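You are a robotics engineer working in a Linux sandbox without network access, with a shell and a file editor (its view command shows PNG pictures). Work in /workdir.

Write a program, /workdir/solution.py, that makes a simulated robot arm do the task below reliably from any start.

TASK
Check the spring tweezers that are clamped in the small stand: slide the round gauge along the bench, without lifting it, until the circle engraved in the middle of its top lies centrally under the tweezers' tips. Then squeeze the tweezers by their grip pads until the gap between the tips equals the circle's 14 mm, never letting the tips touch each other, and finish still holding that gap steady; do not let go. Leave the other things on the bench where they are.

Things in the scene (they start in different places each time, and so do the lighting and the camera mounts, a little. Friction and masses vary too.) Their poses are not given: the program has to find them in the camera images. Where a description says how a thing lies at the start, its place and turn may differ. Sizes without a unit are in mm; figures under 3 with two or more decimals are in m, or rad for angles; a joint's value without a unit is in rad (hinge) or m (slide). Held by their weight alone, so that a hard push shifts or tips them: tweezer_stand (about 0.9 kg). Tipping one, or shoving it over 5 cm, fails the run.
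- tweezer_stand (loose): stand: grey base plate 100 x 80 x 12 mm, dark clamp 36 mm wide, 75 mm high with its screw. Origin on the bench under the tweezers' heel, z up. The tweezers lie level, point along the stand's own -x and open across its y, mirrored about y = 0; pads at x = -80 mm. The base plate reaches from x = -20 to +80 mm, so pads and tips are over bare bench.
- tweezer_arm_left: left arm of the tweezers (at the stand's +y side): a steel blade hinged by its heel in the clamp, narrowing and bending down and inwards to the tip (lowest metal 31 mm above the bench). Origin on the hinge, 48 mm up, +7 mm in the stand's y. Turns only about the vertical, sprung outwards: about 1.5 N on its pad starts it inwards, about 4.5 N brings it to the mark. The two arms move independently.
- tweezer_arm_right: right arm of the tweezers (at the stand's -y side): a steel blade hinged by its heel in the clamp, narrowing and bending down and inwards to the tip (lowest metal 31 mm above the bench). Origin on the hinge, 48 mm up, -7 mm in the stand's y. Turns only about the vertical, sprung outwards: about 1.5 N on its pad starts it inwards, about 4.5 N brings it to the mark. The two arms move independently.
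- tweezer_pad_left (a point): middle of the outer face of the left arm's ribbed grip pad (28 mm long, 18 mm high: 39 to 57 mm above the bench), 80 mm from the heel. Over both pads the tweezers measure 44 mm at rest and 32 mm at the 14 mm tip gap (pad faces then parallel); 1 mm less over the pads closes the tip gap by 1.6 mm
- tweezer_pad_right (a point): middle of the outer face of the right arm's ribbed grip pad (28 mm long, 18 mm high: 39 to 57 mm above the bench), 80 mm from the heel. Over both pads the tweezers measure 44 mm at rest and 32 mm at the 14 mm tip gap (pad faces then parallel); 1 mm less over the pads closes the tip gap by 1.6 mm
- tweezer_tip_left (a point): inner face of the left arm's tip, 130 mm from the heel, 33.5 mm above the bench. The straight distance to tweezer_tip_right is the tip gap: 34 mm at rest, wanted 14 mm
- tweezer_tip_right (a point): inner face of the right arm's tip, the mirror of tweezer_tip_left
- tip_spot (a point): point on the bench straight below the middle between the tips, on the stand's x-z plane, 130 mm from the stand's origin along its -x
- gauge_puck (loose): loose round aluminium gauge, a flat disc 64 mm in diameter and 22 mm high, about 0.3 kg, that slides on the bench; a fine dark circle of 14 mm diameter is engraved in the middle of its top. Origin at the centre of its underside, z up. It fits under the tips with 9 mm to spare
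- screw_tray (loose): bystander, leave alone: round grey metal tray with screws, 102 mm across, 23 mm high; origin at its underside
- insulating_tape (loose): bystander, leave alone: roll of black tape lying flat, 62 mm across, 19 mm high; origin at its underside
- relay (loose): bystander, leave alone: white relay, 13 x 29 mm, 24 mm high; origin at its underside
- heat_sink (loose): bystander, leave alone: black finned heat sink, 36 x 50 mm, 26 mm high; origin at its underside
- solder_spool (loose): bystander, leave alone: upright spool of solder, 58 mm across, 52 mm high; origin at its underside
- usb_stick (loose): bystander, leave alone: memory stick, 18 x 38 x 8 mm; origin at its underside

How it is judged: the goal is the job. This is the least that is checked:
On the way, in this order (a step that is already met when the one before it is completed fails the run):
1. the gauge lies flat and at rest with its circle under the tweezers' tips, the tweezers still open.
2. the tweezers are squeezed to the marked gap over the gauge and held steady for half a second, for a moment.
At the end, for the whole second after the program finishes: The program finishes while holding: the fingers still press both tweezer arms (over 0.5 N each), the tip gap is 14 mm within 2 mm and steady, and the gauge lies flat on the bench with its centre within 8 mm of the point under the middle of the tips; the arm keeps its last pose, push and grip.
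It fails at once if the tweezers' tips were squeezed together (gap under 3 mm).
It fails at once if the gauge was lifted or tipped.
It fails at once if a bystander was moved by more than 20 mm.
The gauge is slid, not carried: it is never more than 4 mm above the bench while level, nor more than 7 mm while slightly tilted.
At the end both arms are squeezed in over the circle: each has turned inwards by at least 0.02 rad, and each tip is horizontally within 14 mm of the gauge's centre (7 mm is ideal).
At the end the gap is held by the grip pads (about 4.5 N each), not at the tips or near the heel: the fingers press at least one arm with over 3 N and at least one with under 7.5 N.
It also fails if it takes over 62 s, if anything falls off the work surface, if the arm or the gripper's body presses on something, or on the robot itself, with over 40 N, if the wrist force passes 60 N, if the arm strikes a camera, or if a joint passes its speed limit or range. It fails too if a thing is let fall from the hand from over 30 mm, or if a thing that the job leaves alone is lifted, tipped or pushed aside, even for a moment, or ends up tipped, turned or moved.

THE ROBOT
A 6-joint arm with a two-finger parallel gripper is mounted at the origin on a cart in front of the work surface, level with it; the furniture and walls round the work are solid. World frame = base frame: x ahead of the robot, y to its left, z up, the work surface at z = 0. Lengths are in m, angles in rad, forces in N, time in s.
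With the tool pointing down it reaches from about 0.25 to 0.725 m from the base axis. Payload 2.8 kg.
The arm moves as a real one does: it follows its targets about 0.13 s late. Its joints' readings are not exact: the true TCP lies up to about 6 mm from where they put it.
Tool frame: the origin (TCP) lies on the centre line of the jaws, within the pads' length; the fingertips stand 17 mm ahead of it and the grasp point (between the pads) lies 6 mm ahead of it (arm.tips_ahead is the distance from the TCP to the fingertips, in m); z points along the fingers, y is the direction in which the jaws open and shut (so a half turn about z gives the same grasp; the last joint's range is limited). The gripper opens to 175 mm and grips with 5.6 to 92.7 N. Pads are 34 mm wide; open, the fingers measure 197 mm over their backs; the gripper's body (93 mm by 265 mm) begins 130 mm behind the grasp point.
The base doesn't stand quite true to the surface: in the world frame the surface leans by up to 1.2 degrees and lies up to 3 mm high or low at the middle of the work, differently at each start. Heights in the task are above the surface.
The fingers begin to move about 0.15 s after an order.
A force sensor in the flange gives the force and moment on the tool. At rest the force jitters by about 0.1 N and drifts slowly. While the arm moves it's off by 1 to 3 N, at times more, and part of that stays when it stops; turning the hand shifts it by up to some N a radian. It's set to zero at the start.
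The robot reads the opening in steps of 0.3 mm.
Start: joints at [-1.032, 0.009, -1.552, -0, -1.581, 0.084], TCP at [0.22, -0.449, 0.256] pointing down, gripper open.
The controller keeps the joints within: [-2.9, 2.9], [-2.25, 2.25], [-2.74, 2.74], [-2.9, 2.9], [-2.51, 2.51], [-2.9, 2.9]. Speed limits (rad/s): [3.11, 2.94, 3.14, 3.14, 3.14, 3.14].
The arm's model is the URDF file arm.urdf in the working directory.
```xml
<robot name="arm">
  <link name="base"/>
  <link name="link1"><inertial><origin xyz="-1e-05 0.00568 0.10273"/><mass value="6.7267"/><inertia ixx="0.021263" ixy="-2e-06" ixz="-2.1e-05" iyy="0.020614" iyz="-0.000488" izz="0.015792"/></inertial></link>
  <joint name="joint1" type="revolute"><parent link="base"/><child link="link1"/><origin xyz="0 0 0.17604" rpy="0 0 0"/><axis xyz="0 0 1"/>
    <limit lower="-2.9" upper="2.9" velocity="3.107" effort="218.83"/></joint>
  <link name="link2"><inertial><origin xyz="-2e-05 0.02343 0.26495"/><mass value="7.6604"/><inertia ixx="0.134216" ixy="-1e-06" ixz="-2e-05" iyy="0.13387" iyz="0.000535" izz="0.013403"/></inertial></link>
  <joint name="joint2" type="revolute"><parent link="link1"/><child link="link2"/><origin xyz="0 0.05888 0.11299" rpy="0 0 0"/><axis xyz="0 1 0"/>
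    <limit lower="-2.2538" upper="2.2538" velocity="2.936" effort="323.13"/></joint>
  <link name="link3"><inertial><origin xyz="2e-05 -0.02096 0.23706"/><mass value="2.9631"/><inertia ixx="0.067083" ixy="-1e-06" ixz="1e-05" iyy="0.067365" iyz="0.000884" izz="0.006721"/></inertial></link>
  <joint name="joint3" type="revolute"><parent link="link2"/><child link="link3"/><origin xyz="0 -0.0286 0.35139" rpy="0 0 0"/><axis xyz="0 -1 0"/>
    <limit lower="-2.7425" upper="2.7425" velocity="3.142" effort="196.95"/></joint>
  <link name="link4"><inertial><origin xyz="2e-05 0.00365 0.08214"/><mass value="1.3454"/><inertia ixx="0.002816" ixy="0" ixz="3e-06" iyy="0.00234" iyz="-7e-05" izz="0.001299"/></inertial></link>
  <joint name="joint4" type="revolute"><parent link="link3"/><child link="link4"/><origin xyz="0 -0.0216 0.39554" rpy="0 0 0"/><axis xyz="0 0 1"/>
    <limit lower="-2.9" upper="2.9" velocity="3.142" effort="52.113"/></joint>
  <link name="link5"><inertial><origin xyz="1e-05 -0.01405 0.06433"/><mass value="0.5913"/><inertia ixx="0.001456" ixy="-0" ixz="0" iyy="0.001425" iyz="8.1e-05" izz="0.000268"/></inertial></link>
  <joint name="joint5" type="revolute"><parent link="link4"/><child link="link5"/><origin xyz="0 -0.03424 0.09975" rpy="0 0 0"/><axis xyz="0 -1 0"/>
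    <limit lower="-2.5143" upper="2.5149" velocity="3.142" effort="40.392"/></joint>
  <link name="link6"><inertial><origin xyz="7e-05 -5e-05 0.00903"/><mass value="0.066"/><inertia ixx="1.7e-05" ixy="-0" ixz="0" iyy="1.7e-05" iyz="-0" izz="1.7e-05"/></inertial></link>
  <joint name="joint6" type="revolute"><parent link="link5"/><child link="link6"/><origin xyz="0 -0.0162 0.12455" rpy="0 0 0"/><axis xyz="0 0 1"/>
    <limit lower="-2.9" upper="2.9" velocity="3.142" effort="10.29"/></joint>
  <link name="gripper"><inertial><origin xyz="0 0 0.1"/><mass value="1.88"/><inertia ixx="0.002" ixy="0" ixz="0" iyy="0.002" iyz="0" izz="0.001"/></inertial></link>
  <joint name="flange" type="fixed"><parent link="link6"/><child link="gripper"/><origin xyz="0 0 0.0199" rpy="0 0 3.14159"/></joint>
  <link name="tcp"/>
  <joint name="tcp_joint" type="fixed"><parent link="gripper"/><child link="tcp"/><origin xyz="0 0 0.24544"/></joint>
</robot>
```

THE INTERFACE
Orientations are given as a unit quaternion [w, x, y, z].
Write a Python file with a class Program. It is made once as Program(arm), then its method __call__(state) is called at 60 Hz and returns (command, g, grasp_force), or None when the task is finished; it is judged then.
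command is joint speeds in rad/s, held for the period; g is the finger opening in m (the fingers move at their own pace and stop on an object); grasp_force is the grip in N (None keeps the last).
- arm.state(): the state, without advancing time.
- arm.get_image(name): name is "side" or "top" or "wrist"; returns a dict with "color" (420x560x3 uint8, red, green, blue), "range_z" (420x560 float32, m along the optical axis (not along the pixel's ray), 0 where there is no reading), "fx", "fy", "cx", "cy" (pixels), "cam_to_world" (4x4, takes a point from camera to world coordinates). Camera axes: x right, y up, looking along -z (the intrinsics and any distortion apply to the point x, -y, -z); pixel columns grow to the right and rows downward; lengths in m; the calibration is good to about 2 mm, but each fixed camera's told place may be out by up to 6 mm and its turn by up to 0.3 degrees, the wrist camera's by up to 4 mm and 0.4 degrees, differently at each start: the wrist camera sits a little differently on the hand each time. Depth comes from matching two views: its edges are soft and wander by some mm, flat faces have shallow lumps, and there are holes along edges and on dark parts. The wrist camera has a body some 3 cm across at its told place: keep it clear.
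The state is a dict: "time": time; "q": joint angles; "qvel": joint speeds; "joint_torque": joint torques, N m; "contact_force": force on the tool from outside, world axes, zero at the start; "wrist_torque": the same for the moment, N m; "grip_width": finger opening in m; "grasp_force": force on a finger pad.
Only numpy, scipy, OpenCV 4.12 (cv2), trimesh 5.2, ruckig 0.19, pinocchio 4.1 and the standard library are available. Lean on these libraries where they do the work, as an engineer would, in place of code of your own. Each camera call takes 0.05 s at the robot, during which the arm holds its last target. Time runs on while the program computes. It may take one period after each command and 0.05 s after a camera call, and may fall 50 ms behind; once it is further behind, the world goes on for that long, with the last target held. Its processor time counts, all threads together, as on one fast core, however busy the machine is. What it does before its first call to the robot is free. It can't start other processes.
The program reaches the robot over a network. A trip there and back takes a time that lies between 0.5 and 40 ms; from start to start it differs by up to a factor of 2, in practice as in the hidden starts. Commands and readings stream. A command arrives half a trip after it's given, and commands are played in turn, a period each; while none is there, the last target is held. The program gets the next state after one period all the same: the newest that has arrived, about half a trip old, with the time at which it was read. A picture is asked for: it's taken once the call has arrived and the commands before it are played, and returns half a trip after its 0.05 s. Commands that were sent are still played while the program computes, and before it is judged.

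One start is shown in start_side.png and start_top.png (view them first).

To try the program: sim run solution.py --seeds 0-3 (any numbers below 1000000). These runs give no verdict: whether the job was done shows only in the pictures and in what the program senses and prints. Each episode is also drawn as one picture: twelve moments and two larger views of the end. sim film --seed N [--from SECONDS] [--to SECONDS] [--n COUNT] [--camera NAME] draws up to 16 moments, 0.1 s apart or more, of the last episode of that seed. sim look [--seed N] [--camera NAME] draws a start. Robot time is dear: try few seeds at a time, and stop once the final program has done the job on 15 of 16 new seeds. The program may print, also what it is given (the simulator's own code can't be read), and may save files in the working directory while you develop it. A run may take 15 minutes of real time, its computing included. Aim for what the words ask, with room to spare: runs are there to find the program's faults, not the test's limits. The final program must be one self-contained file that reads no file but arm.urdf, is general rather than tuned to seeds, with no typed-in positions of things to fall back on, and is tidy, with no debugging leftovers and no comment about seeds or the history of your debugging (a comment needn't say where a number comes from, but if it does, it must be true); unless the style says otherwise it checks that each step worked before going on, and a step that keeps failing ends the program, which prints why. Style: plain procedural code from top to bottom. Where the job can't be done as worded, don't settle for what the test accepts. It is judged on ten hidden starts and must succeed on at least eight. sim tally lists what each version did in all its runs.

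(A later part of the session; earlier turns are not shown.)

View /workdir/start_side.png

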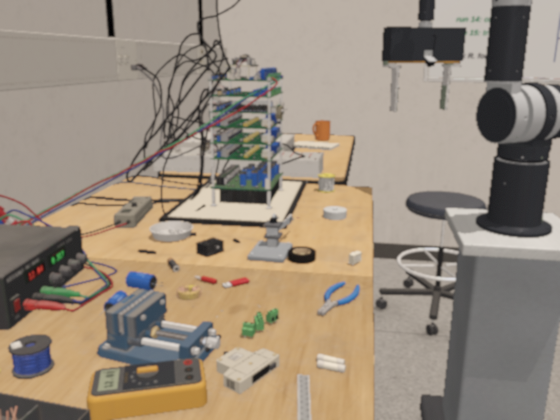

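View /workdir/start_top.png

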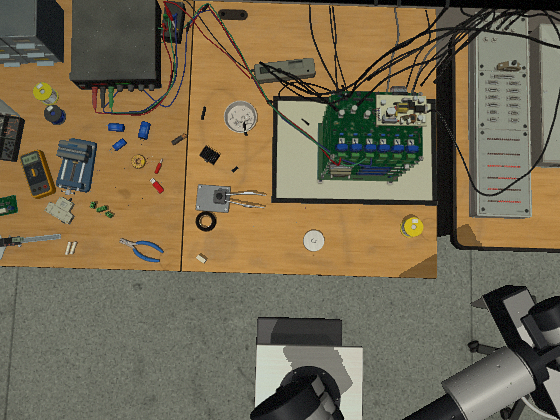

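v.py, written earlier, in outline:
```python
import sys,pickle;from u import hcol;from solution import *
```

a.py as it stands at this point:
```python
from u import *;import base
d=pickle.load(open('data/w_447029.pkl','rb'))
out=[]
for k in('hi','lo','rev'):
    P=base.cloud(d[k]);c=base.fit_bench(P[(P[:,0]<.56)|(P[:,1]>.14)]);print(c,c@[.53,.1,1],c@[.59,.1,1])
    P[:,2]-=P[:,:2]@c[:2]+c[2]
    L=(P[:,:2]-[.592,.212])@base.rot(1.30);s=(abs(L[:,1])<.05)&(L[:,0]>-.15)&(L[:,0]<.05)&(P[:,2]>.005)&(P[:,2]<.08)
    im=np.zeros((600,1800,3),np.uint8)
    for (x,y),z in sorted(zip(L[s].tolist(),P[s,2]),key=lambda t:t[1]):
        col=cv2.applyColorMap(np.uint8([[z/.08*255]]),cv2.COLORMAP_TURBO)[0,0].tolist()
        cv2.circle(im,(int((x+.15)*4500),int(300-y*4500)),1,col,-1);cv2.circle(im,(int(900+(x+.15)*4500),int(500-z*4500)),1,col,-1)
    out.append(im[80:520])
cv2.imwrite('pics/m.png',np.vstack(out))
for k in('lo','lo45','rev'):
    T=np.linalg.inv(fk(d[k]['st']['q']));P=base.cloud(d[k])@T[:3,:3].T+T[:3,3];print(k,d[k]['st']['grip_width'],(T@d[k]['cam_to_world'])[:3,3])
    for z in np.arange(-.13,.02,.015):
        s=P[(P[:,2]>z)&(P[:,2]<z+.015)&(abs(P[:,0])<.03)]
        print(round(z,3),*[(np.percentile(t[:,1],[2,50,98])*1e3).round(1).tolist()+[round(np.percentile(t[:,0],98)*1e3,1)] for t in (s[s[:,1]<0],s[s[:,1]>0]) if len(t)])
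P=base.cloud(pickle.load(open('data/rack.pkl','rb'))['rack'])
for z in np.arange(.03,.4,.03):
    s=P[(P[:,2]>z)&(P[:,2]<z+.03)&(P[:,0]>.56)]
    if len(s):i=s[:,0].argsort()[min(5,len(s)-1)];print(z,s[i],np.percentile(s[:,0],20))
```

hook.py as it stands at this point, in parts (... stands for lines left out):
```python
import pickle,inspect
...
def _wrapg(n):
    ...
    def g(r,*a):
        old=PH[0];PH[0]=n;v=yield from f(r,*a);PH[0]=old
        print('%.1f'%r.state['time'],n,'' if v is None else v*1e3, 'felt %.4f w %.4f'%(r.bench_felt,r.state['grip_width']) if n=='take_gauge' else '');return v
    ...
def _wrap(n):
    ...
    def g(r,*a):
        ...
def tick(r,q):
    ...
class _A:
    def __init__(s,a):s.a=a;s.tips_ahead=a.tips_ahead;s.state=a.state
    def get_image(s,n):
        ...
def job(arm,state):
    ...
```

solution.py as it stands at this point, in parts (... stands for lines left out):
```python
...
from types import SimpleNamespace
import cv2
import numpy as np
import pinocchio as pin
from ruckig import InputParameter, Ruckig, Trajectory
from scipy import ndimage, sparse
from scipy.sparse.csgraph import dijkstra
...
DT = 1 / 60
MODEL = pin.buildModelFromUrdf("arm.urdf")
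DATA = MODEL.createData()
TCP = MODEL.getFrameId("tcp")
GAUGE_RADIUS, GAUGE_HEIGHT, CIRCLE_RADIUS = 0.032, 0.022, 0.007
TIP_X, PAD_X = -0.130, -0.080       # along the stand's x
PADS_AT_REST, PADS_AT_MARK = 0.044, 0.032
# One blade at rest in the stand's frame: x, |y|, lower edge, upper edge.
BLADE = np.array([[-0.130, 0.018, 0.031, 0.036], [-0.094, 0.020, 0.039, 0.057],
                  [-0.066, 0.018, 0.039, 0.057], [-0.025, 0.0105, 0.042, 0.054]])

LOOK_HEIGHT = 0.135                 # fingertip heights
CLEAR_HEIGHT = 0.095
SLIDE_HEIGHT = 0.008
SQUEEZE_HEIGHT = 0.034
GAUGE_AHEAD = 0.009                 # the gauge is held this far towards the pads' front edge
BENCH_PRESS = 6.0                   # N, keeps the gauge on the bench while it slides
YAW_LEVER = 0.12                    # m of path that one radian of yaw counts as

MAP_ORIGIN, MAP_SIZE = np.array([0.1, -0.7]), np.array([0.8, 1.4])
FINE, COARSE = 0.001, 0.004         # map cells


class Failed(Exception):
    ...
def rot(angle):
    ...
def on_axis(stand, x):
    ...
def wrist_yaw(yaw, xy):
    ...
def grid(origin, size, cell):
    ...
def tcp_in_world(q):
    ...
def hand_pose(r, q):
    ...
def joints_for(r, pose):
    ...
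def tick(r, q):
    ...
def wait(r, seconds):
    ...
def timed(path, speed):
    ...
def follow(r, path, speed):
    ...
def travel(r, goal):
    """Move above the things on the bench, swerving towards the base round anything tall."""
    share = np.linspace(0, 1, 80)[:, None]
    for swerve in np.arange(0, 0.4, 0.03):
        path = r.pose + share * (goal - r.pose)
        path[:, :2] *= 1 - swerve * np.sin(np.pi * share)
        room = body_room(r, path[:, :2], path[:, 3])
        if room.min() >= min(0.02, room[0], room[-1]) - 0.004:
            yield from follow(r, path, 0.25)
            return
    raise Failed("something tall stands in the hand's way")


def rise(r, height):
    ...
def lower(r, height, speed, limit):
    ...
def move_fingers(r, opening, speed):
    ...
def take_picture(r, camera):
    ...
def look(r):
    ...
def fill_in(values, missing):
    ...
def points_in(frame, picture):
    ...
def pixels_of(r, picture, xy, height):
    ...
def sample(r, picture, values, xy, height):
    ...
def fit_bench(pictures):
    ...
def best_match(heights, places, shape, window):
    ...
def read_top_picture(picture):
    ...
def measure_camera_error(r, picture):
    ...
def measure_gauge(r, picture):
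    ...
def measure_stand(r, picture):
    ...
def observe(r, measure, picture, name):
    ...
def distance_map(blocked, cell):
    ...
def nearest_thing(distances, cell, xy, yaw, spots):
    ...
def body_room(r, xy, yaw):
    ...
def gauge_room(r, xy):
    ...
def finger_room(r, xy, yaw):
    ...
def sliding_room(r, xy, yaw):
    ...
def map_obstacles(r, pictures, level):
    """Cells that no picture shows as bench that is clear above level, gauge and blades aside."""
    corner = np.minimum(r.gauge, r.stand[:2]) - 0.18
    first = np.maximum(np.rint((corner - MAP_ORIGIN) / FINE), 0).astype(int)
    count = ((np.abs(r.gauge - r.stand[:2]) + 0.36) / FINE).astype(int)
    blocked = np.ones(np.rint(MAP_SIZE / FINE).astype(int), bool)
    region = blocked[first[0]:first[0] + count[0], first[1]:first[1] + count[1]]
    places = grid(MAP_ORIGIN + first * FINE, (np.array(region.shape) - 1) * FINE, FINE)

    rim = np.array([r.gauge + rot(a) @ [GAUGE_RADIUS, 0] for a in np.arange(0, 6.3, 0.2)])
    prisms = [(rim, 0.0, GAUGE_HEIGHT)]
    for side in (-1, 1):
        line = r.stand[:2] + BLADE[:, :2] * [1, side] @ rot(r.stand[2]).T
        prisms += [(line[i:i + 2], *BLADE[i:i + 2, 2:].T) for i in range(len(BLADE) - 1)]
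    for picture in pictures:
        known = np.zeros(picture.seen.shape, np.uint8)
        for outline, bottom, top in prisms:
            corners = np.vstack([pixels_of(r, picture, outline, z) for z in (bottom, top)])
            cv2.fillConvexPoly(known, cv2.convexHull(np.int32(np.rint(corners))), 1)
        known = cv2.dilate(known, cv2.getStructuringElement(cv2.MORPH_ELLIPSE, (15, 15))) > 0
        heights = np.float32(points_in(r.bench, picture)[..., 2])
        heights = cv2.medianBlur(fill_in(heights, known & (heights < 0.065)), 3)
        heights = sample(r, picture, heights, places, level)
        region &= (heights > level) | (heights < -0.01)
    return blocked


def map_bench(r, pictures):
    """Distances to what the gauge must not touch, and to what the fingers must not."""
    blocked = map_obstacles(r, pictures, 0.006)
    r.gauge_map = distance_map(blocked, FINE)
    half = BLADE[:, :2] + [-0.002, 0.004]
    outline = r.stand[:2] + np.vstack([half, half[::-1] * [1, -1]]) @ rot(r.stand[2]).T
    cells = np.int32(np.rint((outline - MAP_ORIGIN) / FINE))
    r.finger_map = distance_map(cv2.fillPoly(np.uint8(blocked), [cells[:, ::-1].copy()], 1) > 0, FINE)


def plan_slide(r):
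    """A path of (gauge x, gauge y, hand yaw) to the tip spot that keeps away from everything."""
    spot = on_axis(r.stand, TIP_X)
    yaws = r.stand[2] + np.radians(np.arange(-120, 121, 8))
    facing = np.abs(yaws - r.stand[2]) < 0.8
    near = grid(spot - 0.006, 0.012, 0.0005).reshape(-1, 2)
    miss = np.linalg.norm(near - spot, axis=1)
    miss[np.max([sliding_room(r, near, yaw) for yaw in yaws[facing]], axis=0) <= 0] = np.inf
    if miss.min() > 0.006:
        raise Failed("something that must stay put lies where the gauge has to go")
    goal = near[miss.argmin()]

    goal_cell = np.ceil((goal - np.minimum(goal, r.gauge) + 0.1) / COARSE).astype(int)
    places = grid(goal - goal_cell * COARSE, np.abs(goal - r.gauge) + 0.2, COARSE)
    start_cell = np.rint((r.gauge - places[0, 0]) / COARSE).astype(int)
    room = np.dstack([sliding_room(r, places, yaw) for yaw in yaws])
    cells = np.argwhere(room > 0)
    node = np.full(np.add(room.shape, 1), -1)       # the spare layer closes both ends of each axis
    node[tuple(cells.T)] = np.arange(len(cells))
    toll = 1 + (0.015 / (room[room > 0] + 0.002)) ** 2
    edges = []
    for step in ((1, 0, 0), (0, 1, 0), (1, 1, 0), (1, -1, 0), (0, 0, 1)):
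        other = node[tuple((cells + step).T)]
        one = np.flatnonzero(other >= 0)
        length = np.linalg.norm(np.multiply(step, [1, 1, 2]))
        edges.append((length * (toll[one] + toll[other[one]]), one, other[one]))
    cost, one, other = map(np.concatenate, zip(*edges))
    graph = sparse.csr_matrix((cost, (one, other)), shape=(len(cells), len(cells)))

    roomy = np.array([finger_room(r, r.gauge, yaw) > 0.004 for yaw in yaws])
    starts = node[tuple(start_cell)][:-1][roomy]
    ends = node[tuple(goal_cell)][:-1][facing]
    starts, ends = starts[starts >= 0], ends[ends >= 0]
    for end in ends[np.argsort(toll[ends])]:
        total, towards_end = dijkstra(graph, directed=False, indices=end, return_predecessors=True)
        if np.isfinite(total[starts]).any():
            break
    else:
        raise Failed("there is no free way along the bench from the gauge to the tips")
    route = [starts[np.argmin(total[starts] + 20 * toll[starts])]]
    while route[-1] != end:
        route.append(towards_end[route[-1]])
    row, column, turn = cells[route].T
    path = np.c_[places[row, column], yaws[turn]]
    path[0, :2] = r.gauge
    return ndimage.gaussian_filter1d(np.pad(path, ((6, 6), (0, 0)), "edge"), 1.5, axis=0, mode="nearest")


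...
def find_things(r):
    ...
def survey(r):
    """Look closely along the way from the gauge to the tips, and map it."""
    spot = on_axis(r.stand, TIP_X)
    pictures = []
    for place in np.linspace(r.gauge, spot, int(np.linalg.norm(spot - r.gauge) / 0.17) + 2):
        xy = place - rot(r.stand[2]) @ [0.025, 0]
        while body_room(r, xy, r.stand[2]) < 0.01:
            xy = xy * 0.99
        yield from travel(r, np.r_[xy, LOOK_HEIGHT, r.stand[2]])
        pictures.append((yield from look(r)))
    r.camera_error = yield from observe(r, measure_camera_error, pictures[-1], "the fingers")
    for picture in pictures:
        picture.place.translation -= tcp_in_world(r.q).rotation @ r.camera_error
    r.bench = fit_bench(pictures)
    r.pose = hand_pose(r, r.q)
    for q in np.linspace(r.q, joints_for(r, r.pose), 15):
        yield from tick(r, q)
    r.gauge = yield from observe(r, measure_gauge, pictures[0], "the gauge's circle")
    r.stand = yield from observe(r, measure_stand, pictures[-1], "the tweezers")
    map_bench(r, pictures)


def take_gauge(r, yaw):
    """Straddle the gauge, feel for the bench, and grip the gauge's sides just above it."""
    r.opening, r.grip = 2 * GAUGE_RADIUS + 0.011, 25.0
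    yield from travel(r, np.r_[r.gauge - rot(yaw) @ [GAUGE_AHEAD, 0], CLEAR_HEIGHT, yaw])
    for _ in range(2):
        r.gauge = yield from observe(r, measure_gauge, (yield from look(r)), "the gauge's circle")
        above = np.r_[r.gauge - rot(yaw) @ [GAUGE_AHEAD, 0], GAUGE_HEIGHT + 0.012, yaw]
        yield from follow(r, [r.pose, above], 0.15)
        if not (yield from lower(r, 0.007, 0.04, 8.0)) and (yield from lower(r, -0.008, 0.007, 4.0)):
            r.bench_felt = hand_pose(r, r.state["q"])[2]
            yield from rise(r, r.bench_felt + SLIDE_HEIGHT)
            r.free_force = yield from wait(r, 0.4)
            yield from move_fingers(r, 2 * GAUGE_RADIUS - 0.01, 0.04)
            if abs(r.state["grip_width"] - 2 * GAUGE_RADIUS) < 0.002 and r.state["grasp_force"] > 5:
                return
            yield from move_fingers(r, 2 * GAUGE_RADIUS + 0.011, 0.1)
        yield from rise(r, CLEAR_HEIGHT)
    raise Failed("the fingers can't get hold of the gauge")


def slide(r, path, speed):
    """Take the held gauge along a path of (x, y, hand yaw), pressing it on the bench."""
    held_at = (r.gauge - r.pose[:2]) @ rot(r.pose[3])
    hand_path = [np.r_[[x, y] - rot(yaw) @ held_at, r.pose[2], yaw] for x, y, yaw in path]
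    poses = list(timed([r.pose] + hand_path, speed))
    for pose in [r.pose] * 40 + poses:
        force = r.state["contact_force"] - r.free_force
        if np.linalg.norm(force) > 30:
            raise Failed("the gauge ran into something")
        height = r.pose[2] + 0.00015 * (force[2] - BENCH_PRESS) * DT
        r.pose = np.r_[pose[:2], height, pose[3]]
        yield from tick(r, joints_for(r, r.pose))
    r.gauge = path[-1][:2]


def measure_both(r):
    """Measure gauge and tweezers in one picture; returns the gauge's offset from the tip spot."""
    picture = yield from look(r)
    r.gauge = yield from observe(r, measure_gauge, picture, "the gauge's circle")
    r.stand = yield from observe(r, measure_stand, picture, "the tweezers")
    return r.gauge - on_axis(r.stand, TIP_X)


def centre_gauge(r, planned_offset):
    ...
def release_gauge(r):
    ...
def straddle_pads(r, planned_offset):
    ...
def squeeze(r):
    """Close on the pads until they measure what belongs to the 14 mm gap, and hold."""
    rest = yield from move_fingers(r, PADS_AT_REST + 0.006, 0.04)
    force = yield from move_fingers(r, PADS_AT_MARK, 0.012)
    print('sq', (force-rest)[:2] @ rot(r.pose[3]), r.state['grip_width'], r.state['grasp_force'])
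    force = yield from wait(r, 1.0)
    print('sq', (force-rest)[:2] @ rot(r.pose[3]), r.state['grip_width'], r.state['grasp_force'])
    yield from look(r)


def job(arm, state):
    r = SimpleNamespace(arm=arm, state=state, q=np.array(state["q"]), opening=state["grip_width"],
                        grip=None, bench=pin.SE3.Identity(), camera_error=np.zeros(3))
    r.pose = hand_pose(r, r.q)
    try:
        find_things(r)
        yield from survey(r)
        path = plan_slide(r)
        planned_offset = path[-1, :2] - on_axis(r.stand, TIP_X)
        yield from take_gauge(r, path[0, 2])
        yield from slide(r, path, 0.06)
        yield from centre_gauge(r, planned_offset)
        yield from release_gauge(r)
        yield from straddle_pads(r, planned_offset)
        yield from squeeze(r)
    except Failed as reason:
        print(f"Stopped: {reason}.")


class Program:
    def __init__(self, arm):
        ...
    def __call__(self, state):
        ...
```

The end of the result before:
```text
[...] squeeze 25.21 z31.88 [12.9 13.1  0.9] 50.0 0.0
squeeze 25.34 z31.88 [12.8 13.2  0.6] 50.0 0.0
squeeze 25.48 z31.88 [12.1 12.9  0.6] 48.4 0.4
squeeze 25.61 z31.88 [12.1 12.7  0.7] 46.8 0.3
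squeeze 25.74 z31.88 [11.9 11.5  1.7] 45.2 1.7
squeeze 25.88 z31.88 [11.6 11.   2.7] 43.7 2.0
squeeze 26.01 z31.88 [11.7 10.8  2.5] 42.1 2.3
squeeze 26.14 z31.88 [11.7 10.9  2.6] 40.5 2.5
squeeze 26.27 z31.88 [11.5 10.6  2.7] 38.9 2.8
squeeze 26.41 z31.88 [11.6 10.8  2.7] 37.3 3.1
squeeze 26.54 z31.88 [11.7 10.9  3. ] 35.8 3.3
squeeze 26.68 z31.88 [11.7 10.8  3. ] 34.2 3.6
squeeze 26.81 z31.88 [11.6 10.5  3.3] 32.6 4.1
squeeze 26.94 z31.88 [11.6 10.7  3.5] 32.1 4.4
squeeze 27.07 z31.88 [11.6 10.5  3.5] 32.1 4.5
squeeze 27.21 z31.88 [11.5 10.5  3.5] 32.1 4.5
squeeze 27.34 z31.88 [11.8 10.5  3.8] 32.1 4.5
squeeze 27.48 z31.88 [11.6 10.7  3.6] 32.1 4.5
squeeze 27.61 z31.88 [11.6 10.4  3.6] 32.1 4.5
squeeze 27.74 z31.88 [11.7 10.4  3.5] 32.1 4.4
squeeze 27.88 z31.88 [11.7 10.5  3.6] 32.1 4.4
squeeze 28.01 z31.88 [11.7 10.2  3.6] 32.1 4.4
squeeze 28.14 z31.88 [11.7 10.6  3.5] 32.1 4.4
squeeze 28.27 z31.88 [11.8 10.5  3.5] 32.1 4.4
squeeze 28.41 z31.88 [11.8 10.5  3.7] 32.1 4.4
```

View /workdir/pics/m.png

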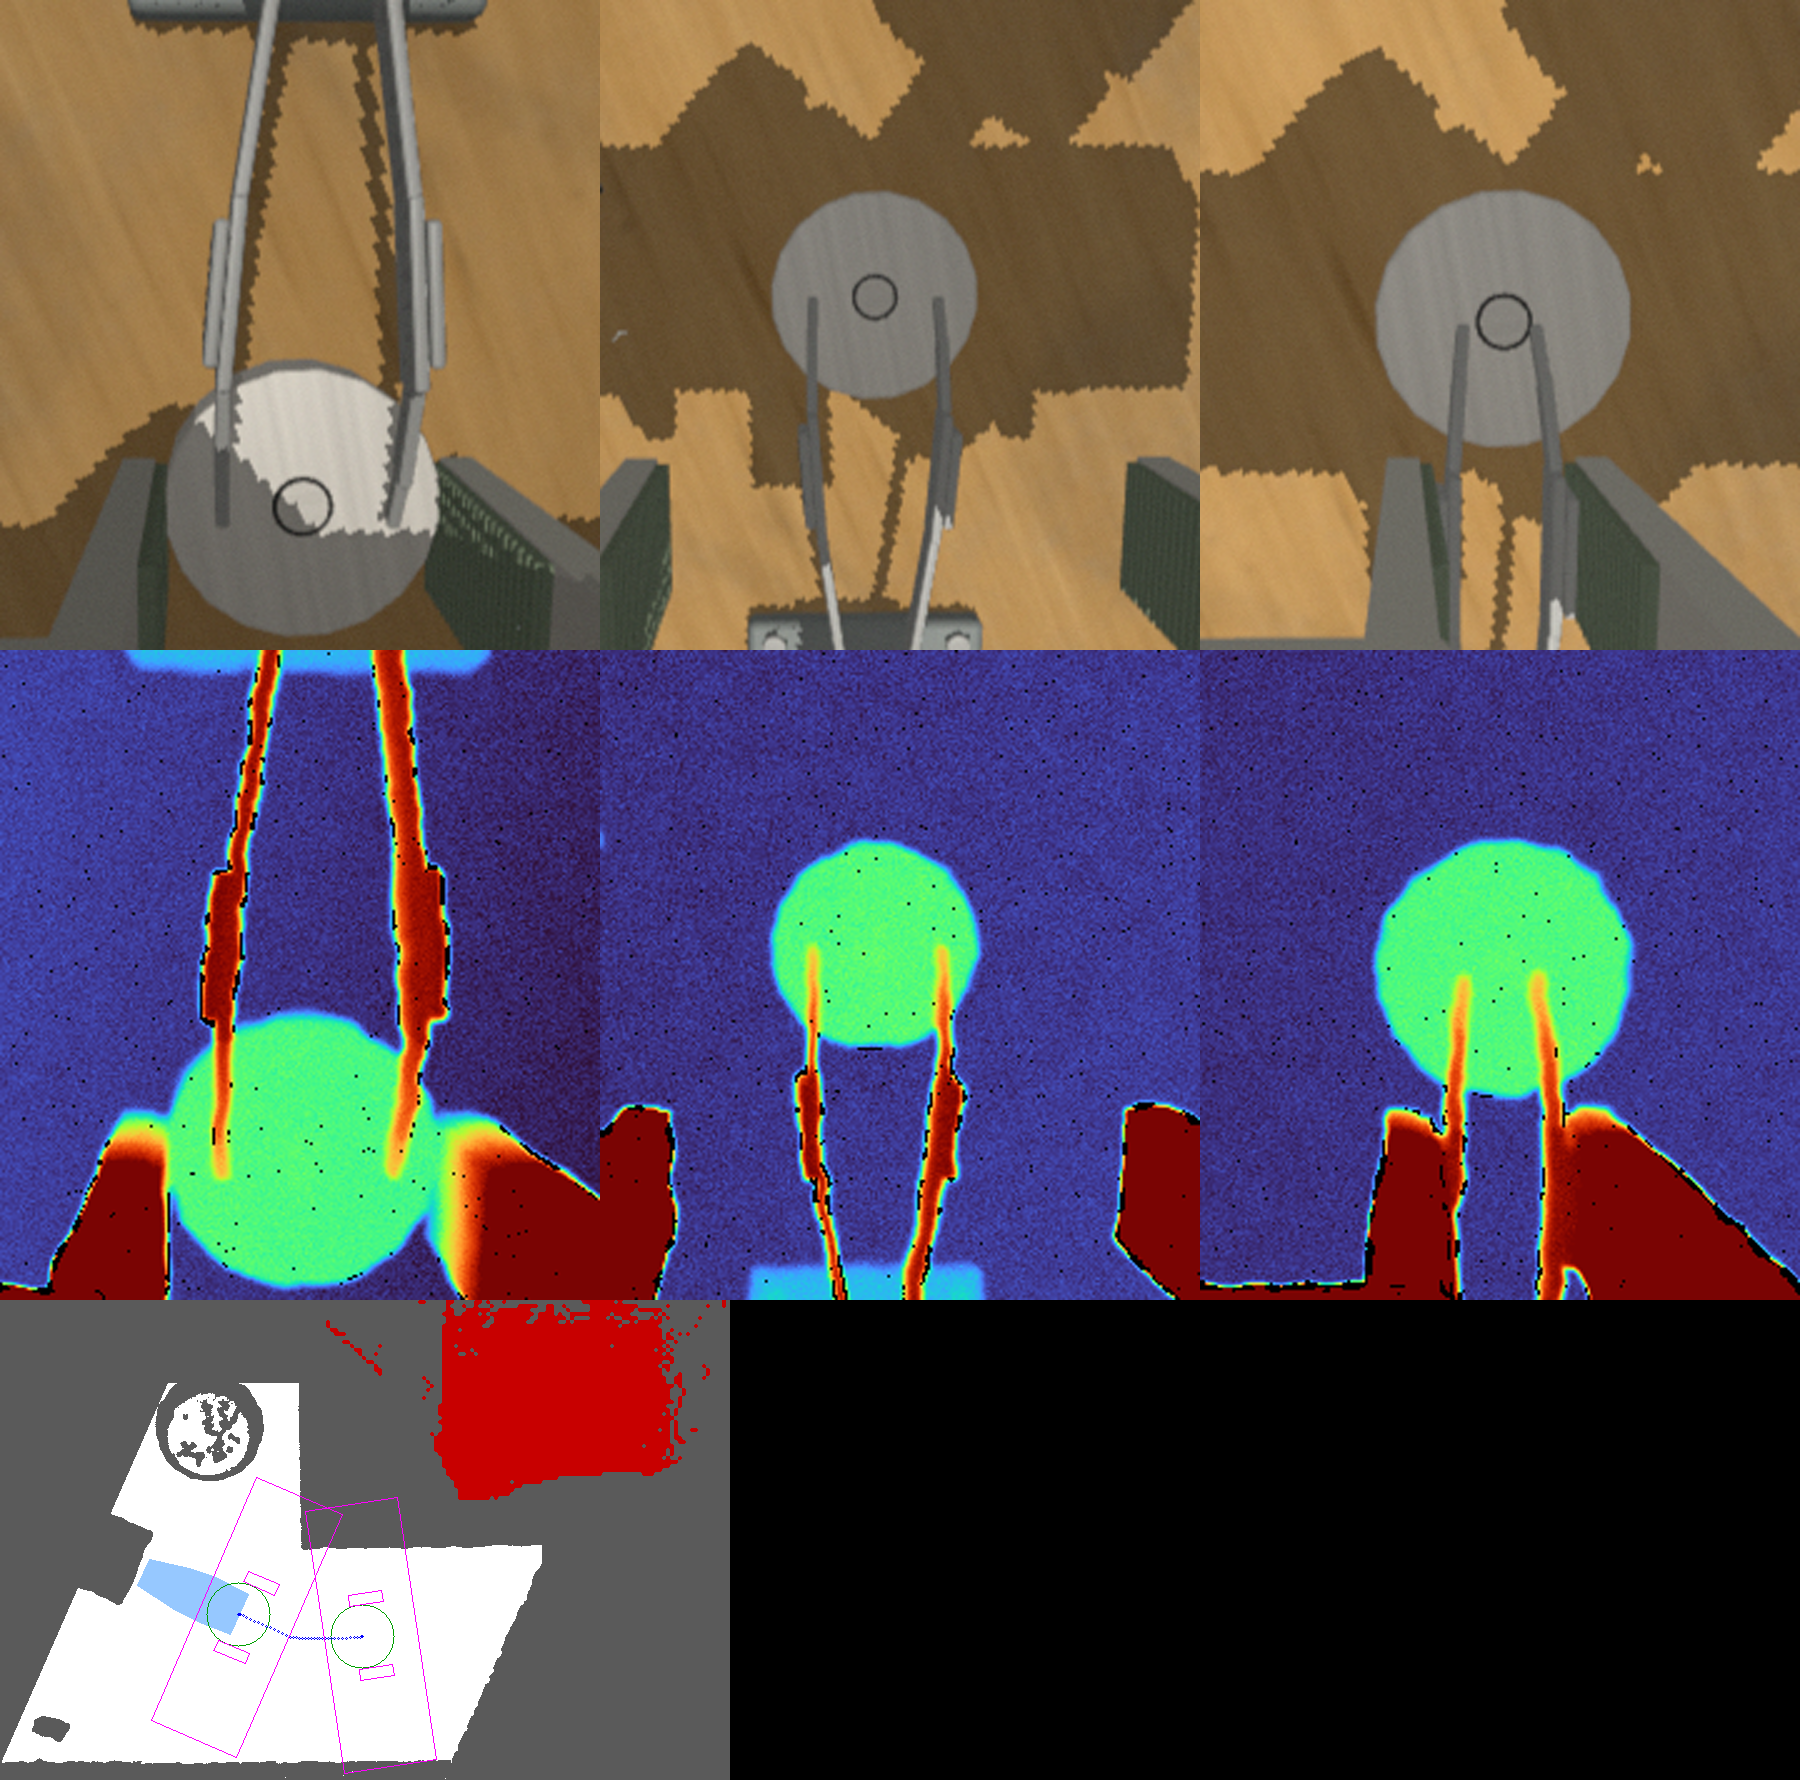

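```bash
cd /workdir; python - <<'E'
s=open('solution.py').read()
a=s.index('def slide(r');b=s.index('def measure_both')
s=s[:a]+'''def press_at(r, pose):
    """Spend one period at pose, its height giving way to the bench; returns the bench's push."""
    force = r.state["contact_force"] - r.free_force
    if np.linalg.norm(force) > 30:
        raise Failed("the gauge ran into something")
    r.pose = np.r_[pose[:2], r.pose[2] + 0.00013 * (force[2] - BENCH_PRESS) * DT, pose[3]]
    yield from tick(r, joints_for(r, r.pose))
    return force[2]


def slide(r, path, speed):
    """Press the held gauge on the bench and take it along a path of (x, y, hand yaw)."""
    for _ in range(round(4 / DT)):
        if (yield from press_at(r, r.pose)) > BENCH_PRESS / 2:
            break
    else:
        raise Failed("the gauge doesn't rest on the bench")
    held_at = (r.gauge - r.pose[:2]) @ rot(r.pose[3])
    hand_path = [np.r_[[x, y] - rot(yaw) @ held_at, r.pose[2], yaw] for x, y, yaw in path]
    for pose in timed([r.pose] + hand_path, speed):
        yield from press_at(r, pose)
    r.gauge = path[-1][:2]


'''+s[b:]
a=s.index('    force = yield from move_fingers(r, PADS_AT_MARK');b=s.index('def job')
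s=s[:a]+'''    for w in (.05,.032,.0312):
        force = yield from move_fingers(r, w, 0.012)
        print('sq', (force-rest)[:2] @ rot(r.pose[3]), r.state['grip_width'], r.state['grasp_force'])
        for _ in range(3): measure_tips(r,(yield from look(r)))

def measure_tips(r,p): return 0

'''+s[b:]
open('solution.py','w').write(s)
E
cat solution.py hook.py > dev.py; sim run dev.py --seeds 2,9,13,19,20,23,25
```

```text
seed 2: ran (6.77 s, 0.33 s of it while the program computed)
  peaks (forces smoothed over 0.04 s; joint_speed as a share of its limit): {'wrist_N': 1.6, 'joint_speed': 0.22}
  printed:
    5.4 survey  
    Stopped: something that must stay put lies where the gauge has to go.
    data/r_862677.pkl
seed 9: stopped at 33.38 s: the program stopped with an error, or used up its computing time (33.38 s, 0.61 s of it while the program computed)
  peaks (forces smoothed over 0.04 s; joint_speed as a share of its limit): {'wrist_N': 14.65, 'joint_speed': 0.67}
  printed:
    Traceback (most recent call last):
      File "/workdir/dev.py", line 623, in __call__
        return self.steps.send(state)
               ~~~~~~~~~~~~~~~^^^^^^^
      File "/workdir/dev.py", line 663, in job
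        n='data/r_%d.pkl'%(abs(LOG['ims'][0]['cam_to_world'][0,3])*1e7%1e6);print(n);pickle.dump(LOG,open(n,'wb'))
                                                                                     ~~~~~~~~~~~^^^^^^^^^^^^^^^^^^
    OSError: [Errno 27] File too large
    6.1 survey  
    plan [0.4816 0.116  1.3266] [0.6153 0.2213 1.3266] off [0. 0.] room 0.0037 cam [-0.9103  2.1295  0.    ] 
    13.2 take_gauge  felt 0.0012 w 0.0631
    18.2 slide  
    18.5 measure_both [ 0.5768 -0.9329] 
    20.4 release_gauge  
    22.6 measure_both [-0.3118  0.3229] 
    25.8 straddle_pads  
    sq [-0.0253 -0.1591] 0.04997 0.0
    sq [ 1.8499 -0.9774] 0.032085999999999996 4.582754373550415
    sq [ 1.7632 -0.985 ] 0.031297 4.846905246376991
    33.3 squeeze  
    slide fz [-0.7 -0.5  7.7 16.8] fxy 4.8
    data/r_16881.pkl
seed 13: ran (6.56 s, 0.33 s of it while the program computed)
  peaks (forces smoothed over 0.04 s; joint_speed as a share of its limit): {'wrist_N': 1.84, 'joint_speed': 0.19}
  printed:
    5.3 survey  
    Stopped: something that must stay put lies where the gauge has to go.
    data/r_246869.pkl
seed 19: ran (7.13 s, 0.45 s of it while the program computed)
  peaks (forces smoothed over 0.04 s; joint_speed as a share of its limit): {'wrist_N': 1.58, 'joint_speed': 0.24}
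  printed:
    5.7 survey  
    Stopped: there is no free way along the bench from the gauge to the tips.
    data/r_689573.pkl
seed 20: stopped at 41.78 s: the program stopped with an error, or used up its computing time (41.78 s, 0.53 s of it while the program computed)
  peaks (forces smoothed over 0.04 s; joint_speed as a share of its limit): {'wrist_N': 16.06, 'joint_speed': 0.67}
  printed:
    Traceback (most recent call last):
      File "/workdir/dev.py", line 623, in __call__
        return self.steps.send(state)
               ~~~~~~~~~~~~~~~^^^^^^^
      File "/workdir/dev.py", line 663, in job
        n='data/r_%d.pkl'%(abs(LOG['ims'][0]['cam_to_world'][0,3])*1e7%1e6);print(n);pickle.dump(LOG,open(n,'wb'))
                                                                                     ~~~~~~~~~~~^^^^^^^^^^^^^^^^^^
    OSError: [Errno 27] File too large
    7.9 survey  
    plan [ 0.4904 -0.1164  0.3039] [0.5095 0.2315 1.5605] off [0. 0.] room 0.0065 cam [-0.5987  0.2271  0.    ] 
    16.3 take_gauge  felt -0.0025 w 0.0631
    26.3 slide  
    26.7 measure_both [-0.3177  0.0744] 
    28.6 release_gauge  
    30.9 measure_both [-1.1929  0.0855] 
    34.2 straddle_pads  
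    sq [0.0003 0.0908] 0.04997 0.0
    sq [ 1.9179 -0.3661] 0.032085999999999996 4.332299083471298
    sq [ 1.9989 -0.3114] 0.031297 5.355256274342537
    41.7 squeeze  
    slide fz [-3.1 -0.4  6.7 18.7] fxy 10.6
    data/r_931153.pkl
seed 23: ran (7.7 s, 0.57 s of it while the program computed)
  peaks (forces smoothed over 0.04 s; joint_speed as a share of its limit): {'wrist_N': 1.66, 'joint_speed': 0.21}
  printed:
    6.3 survey  
    Stopped: something that must stay put lies where the gauge has to go.
    data/r_778255.pkl
seed 25: ran (1.82 s, 0.47 s of it while the program computed)
  peaks (forces smoothed over 0.04 s; joint_speed as a share of its limit): {'wrist_N': 0.04, 'joint_speed': 0.0}
  printed:
    Stopped: something tall stands in the hand's way.
    data/r_124406.pkl
seed 2 drawn, picture: /workdir/pics/film_11_2.png
seed 9 drawn, picture: /workdir/pics/film_11_9.png
seed 13 drawn, picture: /workdir/pics/film_11_13.png
seed 19 drawn, picture: /workdir/pics/film_11_19.png
seed 20 drawn, picture: /workdir/pics/film_11_20.png
seed 23 drawn, picture: /workdir/pics/film_11_23.png
7 run
```

```bash
cd /workdir; ls -la data; rm data/r_16881.pkl data/r_931153.pkl; cat > a.py <<'E'
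from v import *
out=[]
for f in (862677,246869,689573,778255):
    L=pickle.load(open(f'data/r_{f}.pkl','rb'))
    out.append(np.hstack([mapimg(L)[:420],L['ims'][-1]['color'][...,::-1],hcol(L['ims'][-1],-.005,.03)]))
    e=[e for e in L['ev'] if e[0]=='map_bench'][0];r=SimpleNamespace(**e[1]);map_bench(r,*e[2])
    spot=on_axis(r.stand,TIP_X);near=grid(spot-.03,.06,.0005).reshape(-1,2);m=np.linalg.norm(near-spot,axis=1)
    print(f,gauge_room(r,spot)+.001,m[gauge_room(r,near)>-.001].min())
cv2.imwrite('pics/m.png',np.vstack(out))
L=pickle.load(open(f'data/r_124406.pkl','rb'))
r=SimpleNamespace(**L['ev'][0][1]);r.arm=SimpleNamespace(get_image=lambda n:L['ims'][0]);find_things(r);print(r.gauge,r.stand,r.pose)
cv2.imwrite('pics/m2.png',cv2.resize(np.uint8(np.clip(r.tall_map*1500+60,0,255)*(r.tall_map>0))[::-1,::-1],None,fx=2,fy=2))
E
python a.py
```

View /workdir/pics/m.png

View /workdir/pics/m2.png

```text
total 268216
drwxr-xr-x 2 agent agent     4096 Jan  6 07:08 .
drwxr-xr-x 4 agent agent     4096 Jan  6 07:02 ..
-rw-r--r-- 1 agent agent  4940845 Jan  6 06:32 cap_266099.pkl
-rw-r--r-- 1 agent agent  1647922 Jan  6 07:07 r_124406.pkl
-rw-r--r-- 1 agent agent 67108864 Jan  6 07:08 r_16881.pkl
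-rw-r--r-- 1 agent agent 17520845 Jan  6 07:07 r_246869.pkl
-rw-r--r-- 1 agent agent 42768163 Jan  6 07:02 r_64860.pkl
-rw-r--r-- 1 agent agent 17526839 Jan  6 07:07 r_689573.pkl
-rw-r--r-- 1 agent agent 25294305 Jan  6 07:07 r_778255.pkl
-rw-r--r-- 1 agent agent 17523509 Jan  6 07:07 r_862677.pkl
-rw-r--r-- 1 agent agent 67108864 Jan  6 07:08 r_931153.pkl
-rw-r--r-- 1 agent agent  3294656 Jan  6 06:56 rack.pkl
-rw-r--r-- 1 agent agent  9883325 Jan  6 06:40 w_447029.pkl
862677 -0.009240594 0.009013878188659981
246869 -0.009696493 0.009552486587271447
689573 0.0037491396 0.0
778255 -0.0053338427 0.0055901699437494795
[0.492 0.084] [0.644  0.296  1.5708] [ 0.2196 -0.4491  0.2382 -1.116 ]
```

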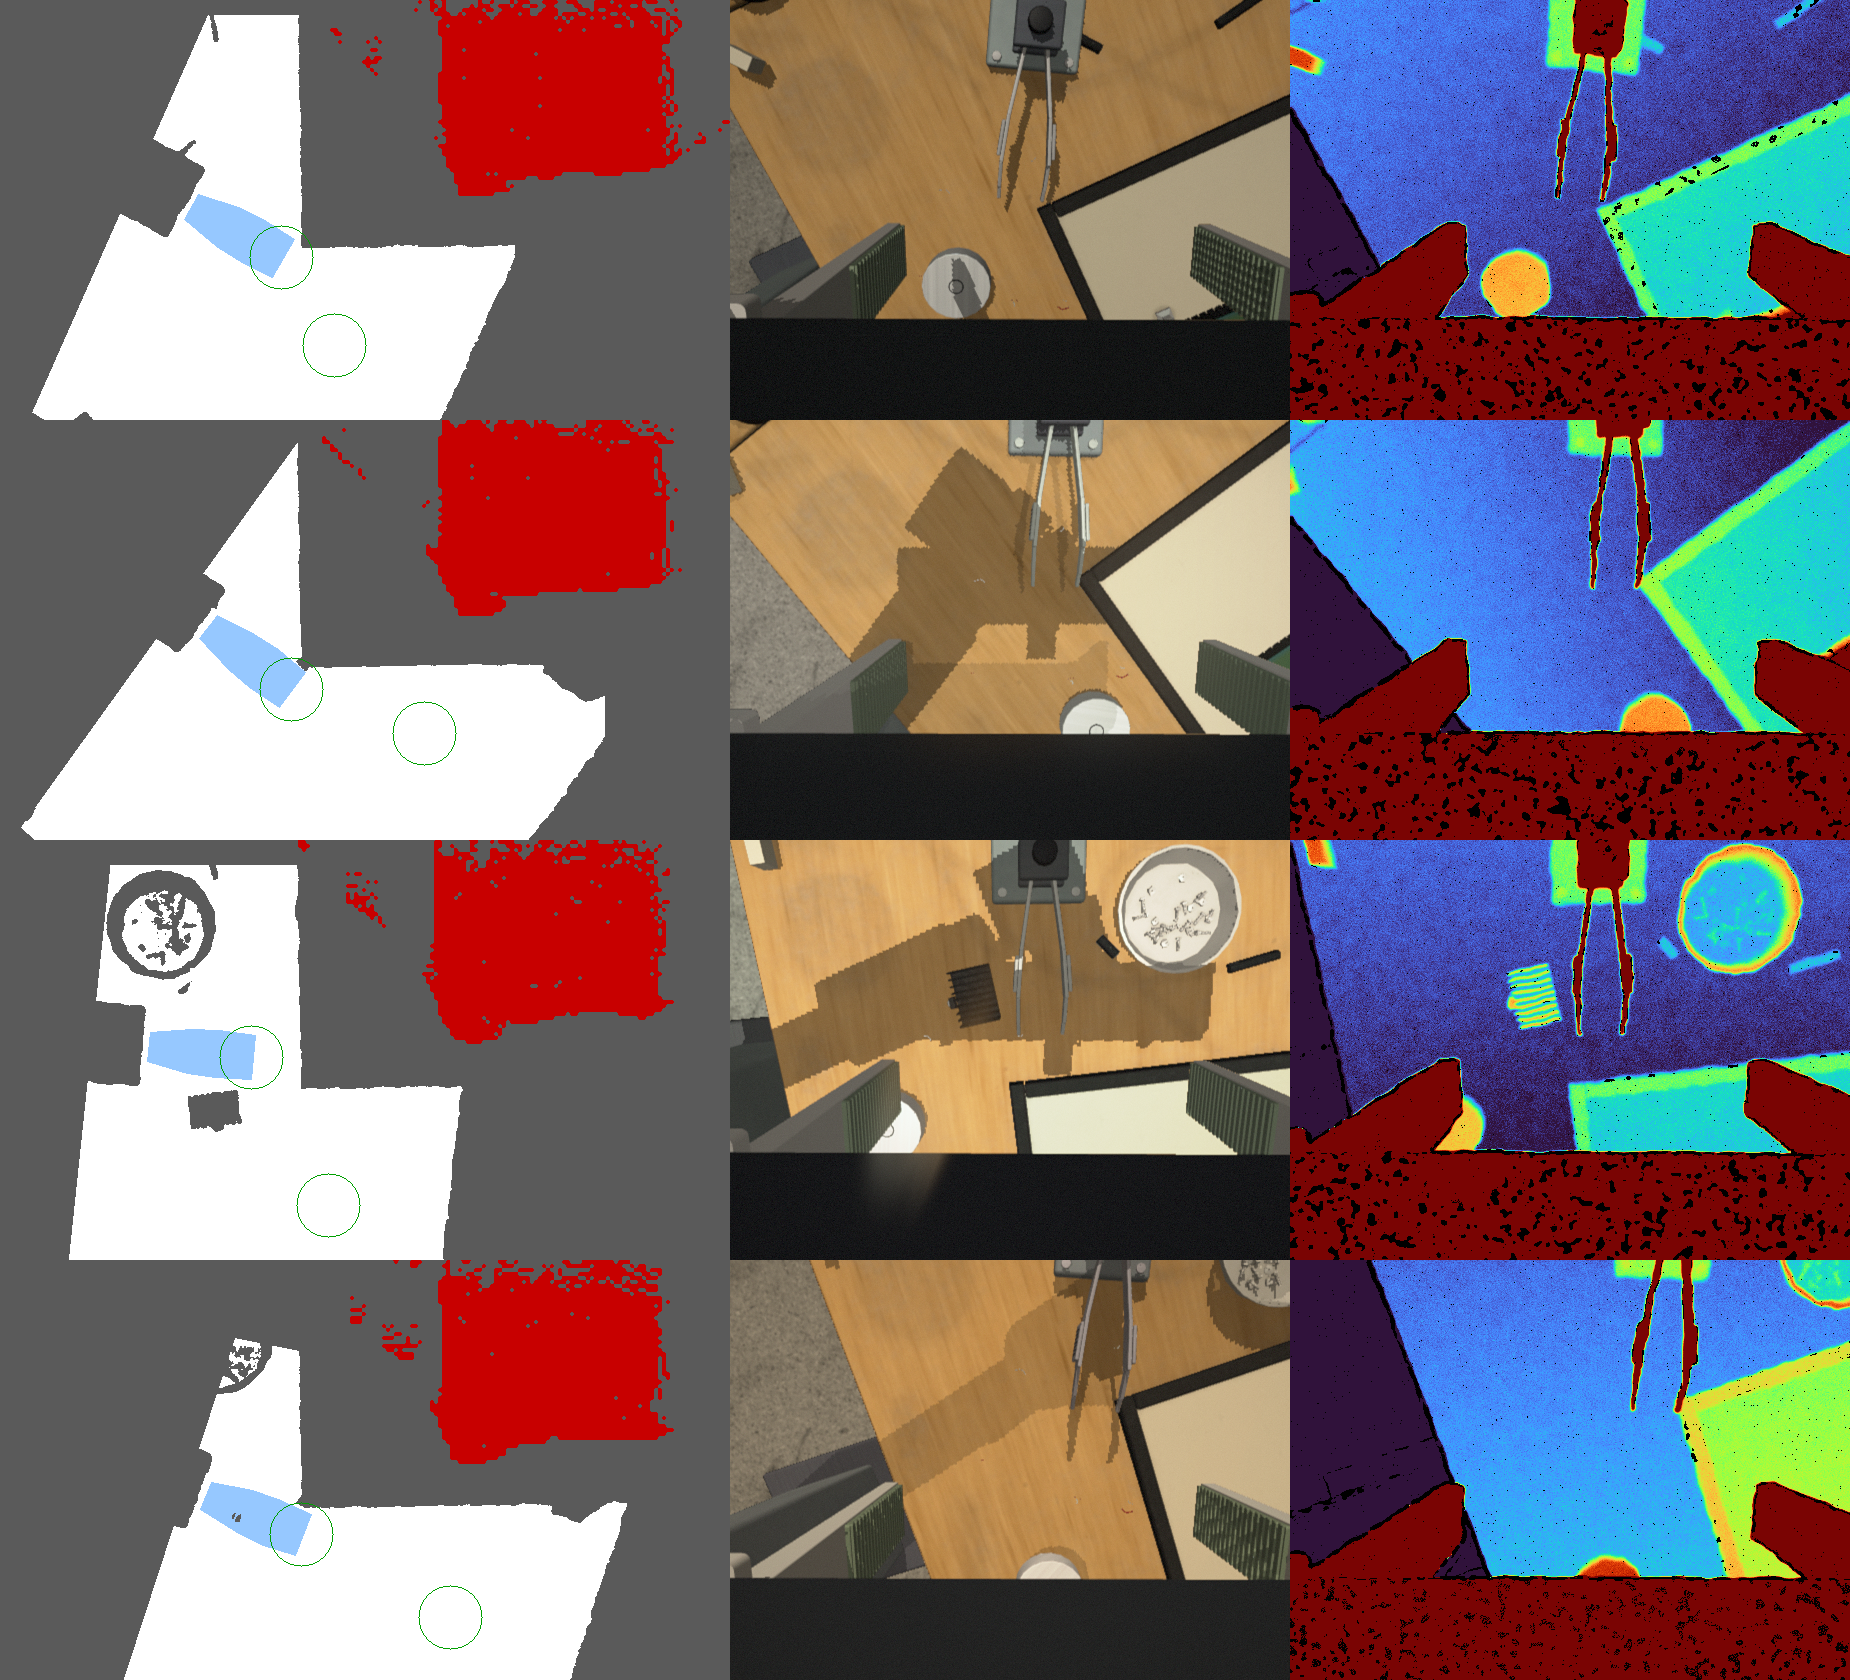

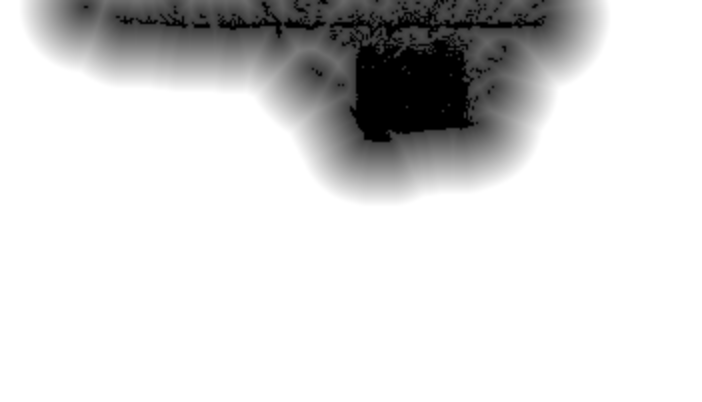

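```bash
cd /workdir; python - <<'E'
s=open('solution.py').read()
def rep(a,b):
    global s
    assert s.count(a)==1,a
    s=s.replace(a,b)
rep('''    share = np.linspace(0, 1, 80)[:, None]
    for swerve in np.arange(0, 0.4, 0.03):
        path = r.pose + share * (goal - r.pose)
        path[:, :2] *= 1 - swerve * np.sin(np.pi * share)
        room = body_room(r, path[:, :2], path[:, 3])
        if room.min() >= min(0.02, room[0], room[-1]) - 0.004:
''','''    phase = np.linspace(0, np.pi, 200)[:, None]
    for swerve in np.arange(0, 0.4, 0.03):
        path = r.pose + (1 - np.cos(phase)) / 2 * (goal - r.pose)
        path[:, :2] *= 1 - swerve * np.sin(phase)
        room = body_room(r, path[:, :2], path[:, 3])
        if room.min() >= min(0.02, room[0], room[-1]) - 1.5 * COARSE:
''')
rep('''SLIDE_HEIGHT = 0.008
''','''SLIDE_HEIGHTS = (0.008, 0.017)      # a deep hold on the gauge, or one that passes over low things
''')
rep("BENCH_PRESS = 6.0 ","BENCH_PRESS = 8.0 ")
rep('''YAW_LEVER''' + ''' = 0.12 ''','''CENTRAL = CIRCLE_RADIUS / 2         # the most that the gauge may be set off the tip spot
YAW_LEVER = 0.12 ''')
rep('''    return blocked


def map_bench(r, pictures):
    """Distances to what the gauge must not touch, and to what the fingers must not."""
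    blocked = map_obstacles(r, pictures, 0.006)
    r.gauge_map = distance_map(blocked, FINE)
''','''    patches, _ = ndimage.label(blocked)
    return blocked & (np.bincount(patches.ravel())[patches] > 120)      # specks aren't obstacles


def map_bench(r, pictures):
    """Distances to what the gauge must not touch, and to what the fingers must not."""
    r.gauge_map = distance_map(map_obstacles(r, pictures, 0.006), FINE)
    blocked = r.gauge_map < 0
    if r.slide_height > SLIDE_HEIGHTS[0]:
        high = map_obstacles(r, pictures, r.slide_height - 0.001)
        blocked &= distance_map(high, FINE) < 0.02
''')
rep('''    near = grid(spot - 0.006, 0.012, 0.0005).reshape(-1, 2)''','''    near = grid(spot - CENTRAL, 2 * CENTRAL, 0.0005).reshape(-1, 2)''')
rep("if miss.min() > 0.006:","if miss.min() > CENTRAL:")
rep('''    map_bench(r, pictures)


def take_gauge''','''    return pictures


def choose_slide(r, pictures):
    """Plan with the deepest hold on the gauge that leaves the fingers room."""
    for r.slide_height in SLIDE_HEIGHTS:
        map_bench(r, pictures)
        try:
            return plan_slide(r)
        except Failed:
            if r.slide_height == SLIDE_HEIGHTS[-1]:
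                raise


def take_gauge''')
rep("tips, and map it.","tips; returns the pictures.")
rep("r.bench_felt + SLIDE_HEIGHT)","r.bench_felt + r.slide_height)")
rep('''        yield from survey(r)
        path = plan_slide(r)
''','''        pictures = yield from survey(r)
        path = choose_slide(r, pictures)
''')
rep("slide(r, path, 0.06)","slide(r, path, 0.05)")
open('solution.py','w').write(s)
s=open('hook.py').read()
rep("'' if v is None else v*1e3","v*1e3 if isinstance(v,np.ndarray) else ''")
rep("    n='data/r_","""    for e in LOG['ev']:
        for p in e[2]:
            for p in (p if isinstance(p,list) else [p]):
                if hasattr(p,'points'):p.points=np.float32(p.points)
    LOG['ims']=LOG['ims'][:1]+LOG['ims'][1:][-3:]
    n='data/r_""")
open('hook.py','w').write(s)
E
sed -i 's/for _ in range(3): measure_tips/for _ in range(2): measure_tips/' solution.py
cat solution.py > probe.py; cat >> probe.py <<'E'
CENTRAL=.02
def centre_gauge(r,off):
    e=yield from measure_both(r);print('off',e*1e3);d=-e/np.linalg.norm(e)
    f0=yield from wait(r,.3);p=r.pose.copy()
    for i,s in enumerate(np.arange(0,np.linalg.norm(e),.003*DT)):
        yield from press_at(r,p+np.r_[d*s,0,0]);f=-(r.state['contact_force']-f0)[:2]@d
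        if i%20==0:print(round(s*1e3,1),round(f,1))
        if f>10:break
    yield from measure_both(r)
    raise Failed('probe')
E
cat hook.py >> probe.py; sim run probe.py --seeds 13; cat solution.py hook.py > dev.py; sim run dev.py --seeds 20,25,3
```

```text
seed 13: ran (22.56 s, 0.43 s of it while the program computed)
  peaks (forces smoothed over 0.04 s; joint_speed as a share of its limit): {'wrist_N': 18.62, 'joint_speed': 0.28}
  printed:
    5.3 survey  
    plan [0.506  0.0052 0.2286] [0.5421 0.1449 0.2286] off [-8.5  6. ] room 0.0001 cam [-0.6439  2.5447  0.    ] 0.008
    12.7 take_gauge  felt -0.0015 w 0.0631
    17.6 slide  
    18.0 measure_both [-9.1094  8.9509] 
    off [-9.1094  8.9509]
    0.0 -0.1
    1.0 0.4
    2.0 0.4
    3.0 0.8
    4.0 0.8
    5.0 3.4
    6.0 5.7
    7.0 8.5
    21.2 measure_both [-5.9562  6.1763] 
    Stopped: probe.
    slide fz [-0.8 -0.3  7.4 19.7] fxy 5.0
    data/r_246869.pkl
seed 13 drawn, picture: /workdir/pics/film_12_13.png
1 run
seed 20: ran (43.26 s, 0.51 s of it while the program computed)
  peaks (forces smoothed over 0.04 s; joint_speed as a share of its limit): {'wrist_N': 17.32, 'joint_speed': 0.67}
  printed:
    7.8 survey  
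    plan [ 0.49   -0.1164  0.3068] [0.5098 0.2315 1.5634] off [0. 0.] room 0.0070 cam [-0.6192  0.2864  0.    ] 0.008
    16.3 take_gauge  felt -0.0024 w 0.0631
    27.7 slide  
    28.1 measure_both [-0.0012 -0.5696] 
    30.0 release_gauge  
    32.3 measure_both [-0.8025  0.5451] 
    35.6 straddle_pads  
    sq [0.0578 0.0314] 0.04997 0.0
    sq [ 2.0422 -1.2353] 0.032085999999999996 4.310757592320442
    sq [ 1.9371 -0.8744] 0.031297 5.369125083088875
    41.9 squeeze  
    slide fz [-0.5  0.   8.9 19.8] fxy 11.1
    data/r_931153.pkl
seed 25: ran (8.18 s, 0.68 s of it while the program computed)
  peaks (forces smoothed over 0.04 s; joint_speed as a share of its limit): {'wrist_N': 1.57, 'joint_speed': 0.19}
  printed:
    6.6 survey  
    Stopped: there is no free way along the bench from the gauge to the tips.
    data/r_124406.pkl
seed 3: ran (35.23 s, 0.46 s of it while the program computed)
  peaks (forces smoothed over 0.04 s; joint_speed as a share of its limit): {'wrist_N': 14.56, 'joint_speed': 0.68}
  printed:
    5.6 survey  
    plan [0.4656 0.0068 2.1147] [0.5274 0.1579 1.8354] off [0. 0.] room 0.0031 cam [-0.5284  0.2131  0.    ] 0.008
    13.1 take_gauge  felt -0.0023 w 0.0631
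    19.7 slide  
    20.0 measure_both [0.4085 0.8409] 
    21.9 release_gauge  
    24.3 measure_both [-1.6908  1.0296] 
    27.6 straddle_pads  
    sq [-0.0503  0.1162] 0.04997 0.0
    sq [ 1.4658 -0.5811] 0.032085999999999996 4.566755220293999
    sq [ 1.6604 -0.4835] 0.031297 4.881441593170166
    33.9 squeeze  
    slide fz [-1.1 -0.6  9.2 15.5] fxy 4.6
    data/r_751515.pkl
seed 3 drawn, picture: /workdir/pics/film_15_3.png
seed 20 drawn, picture: /workdir/pics/film_15_20.png
seed 25 drawn, picture: /workdir/pics/film_15_25.png
3 run
```

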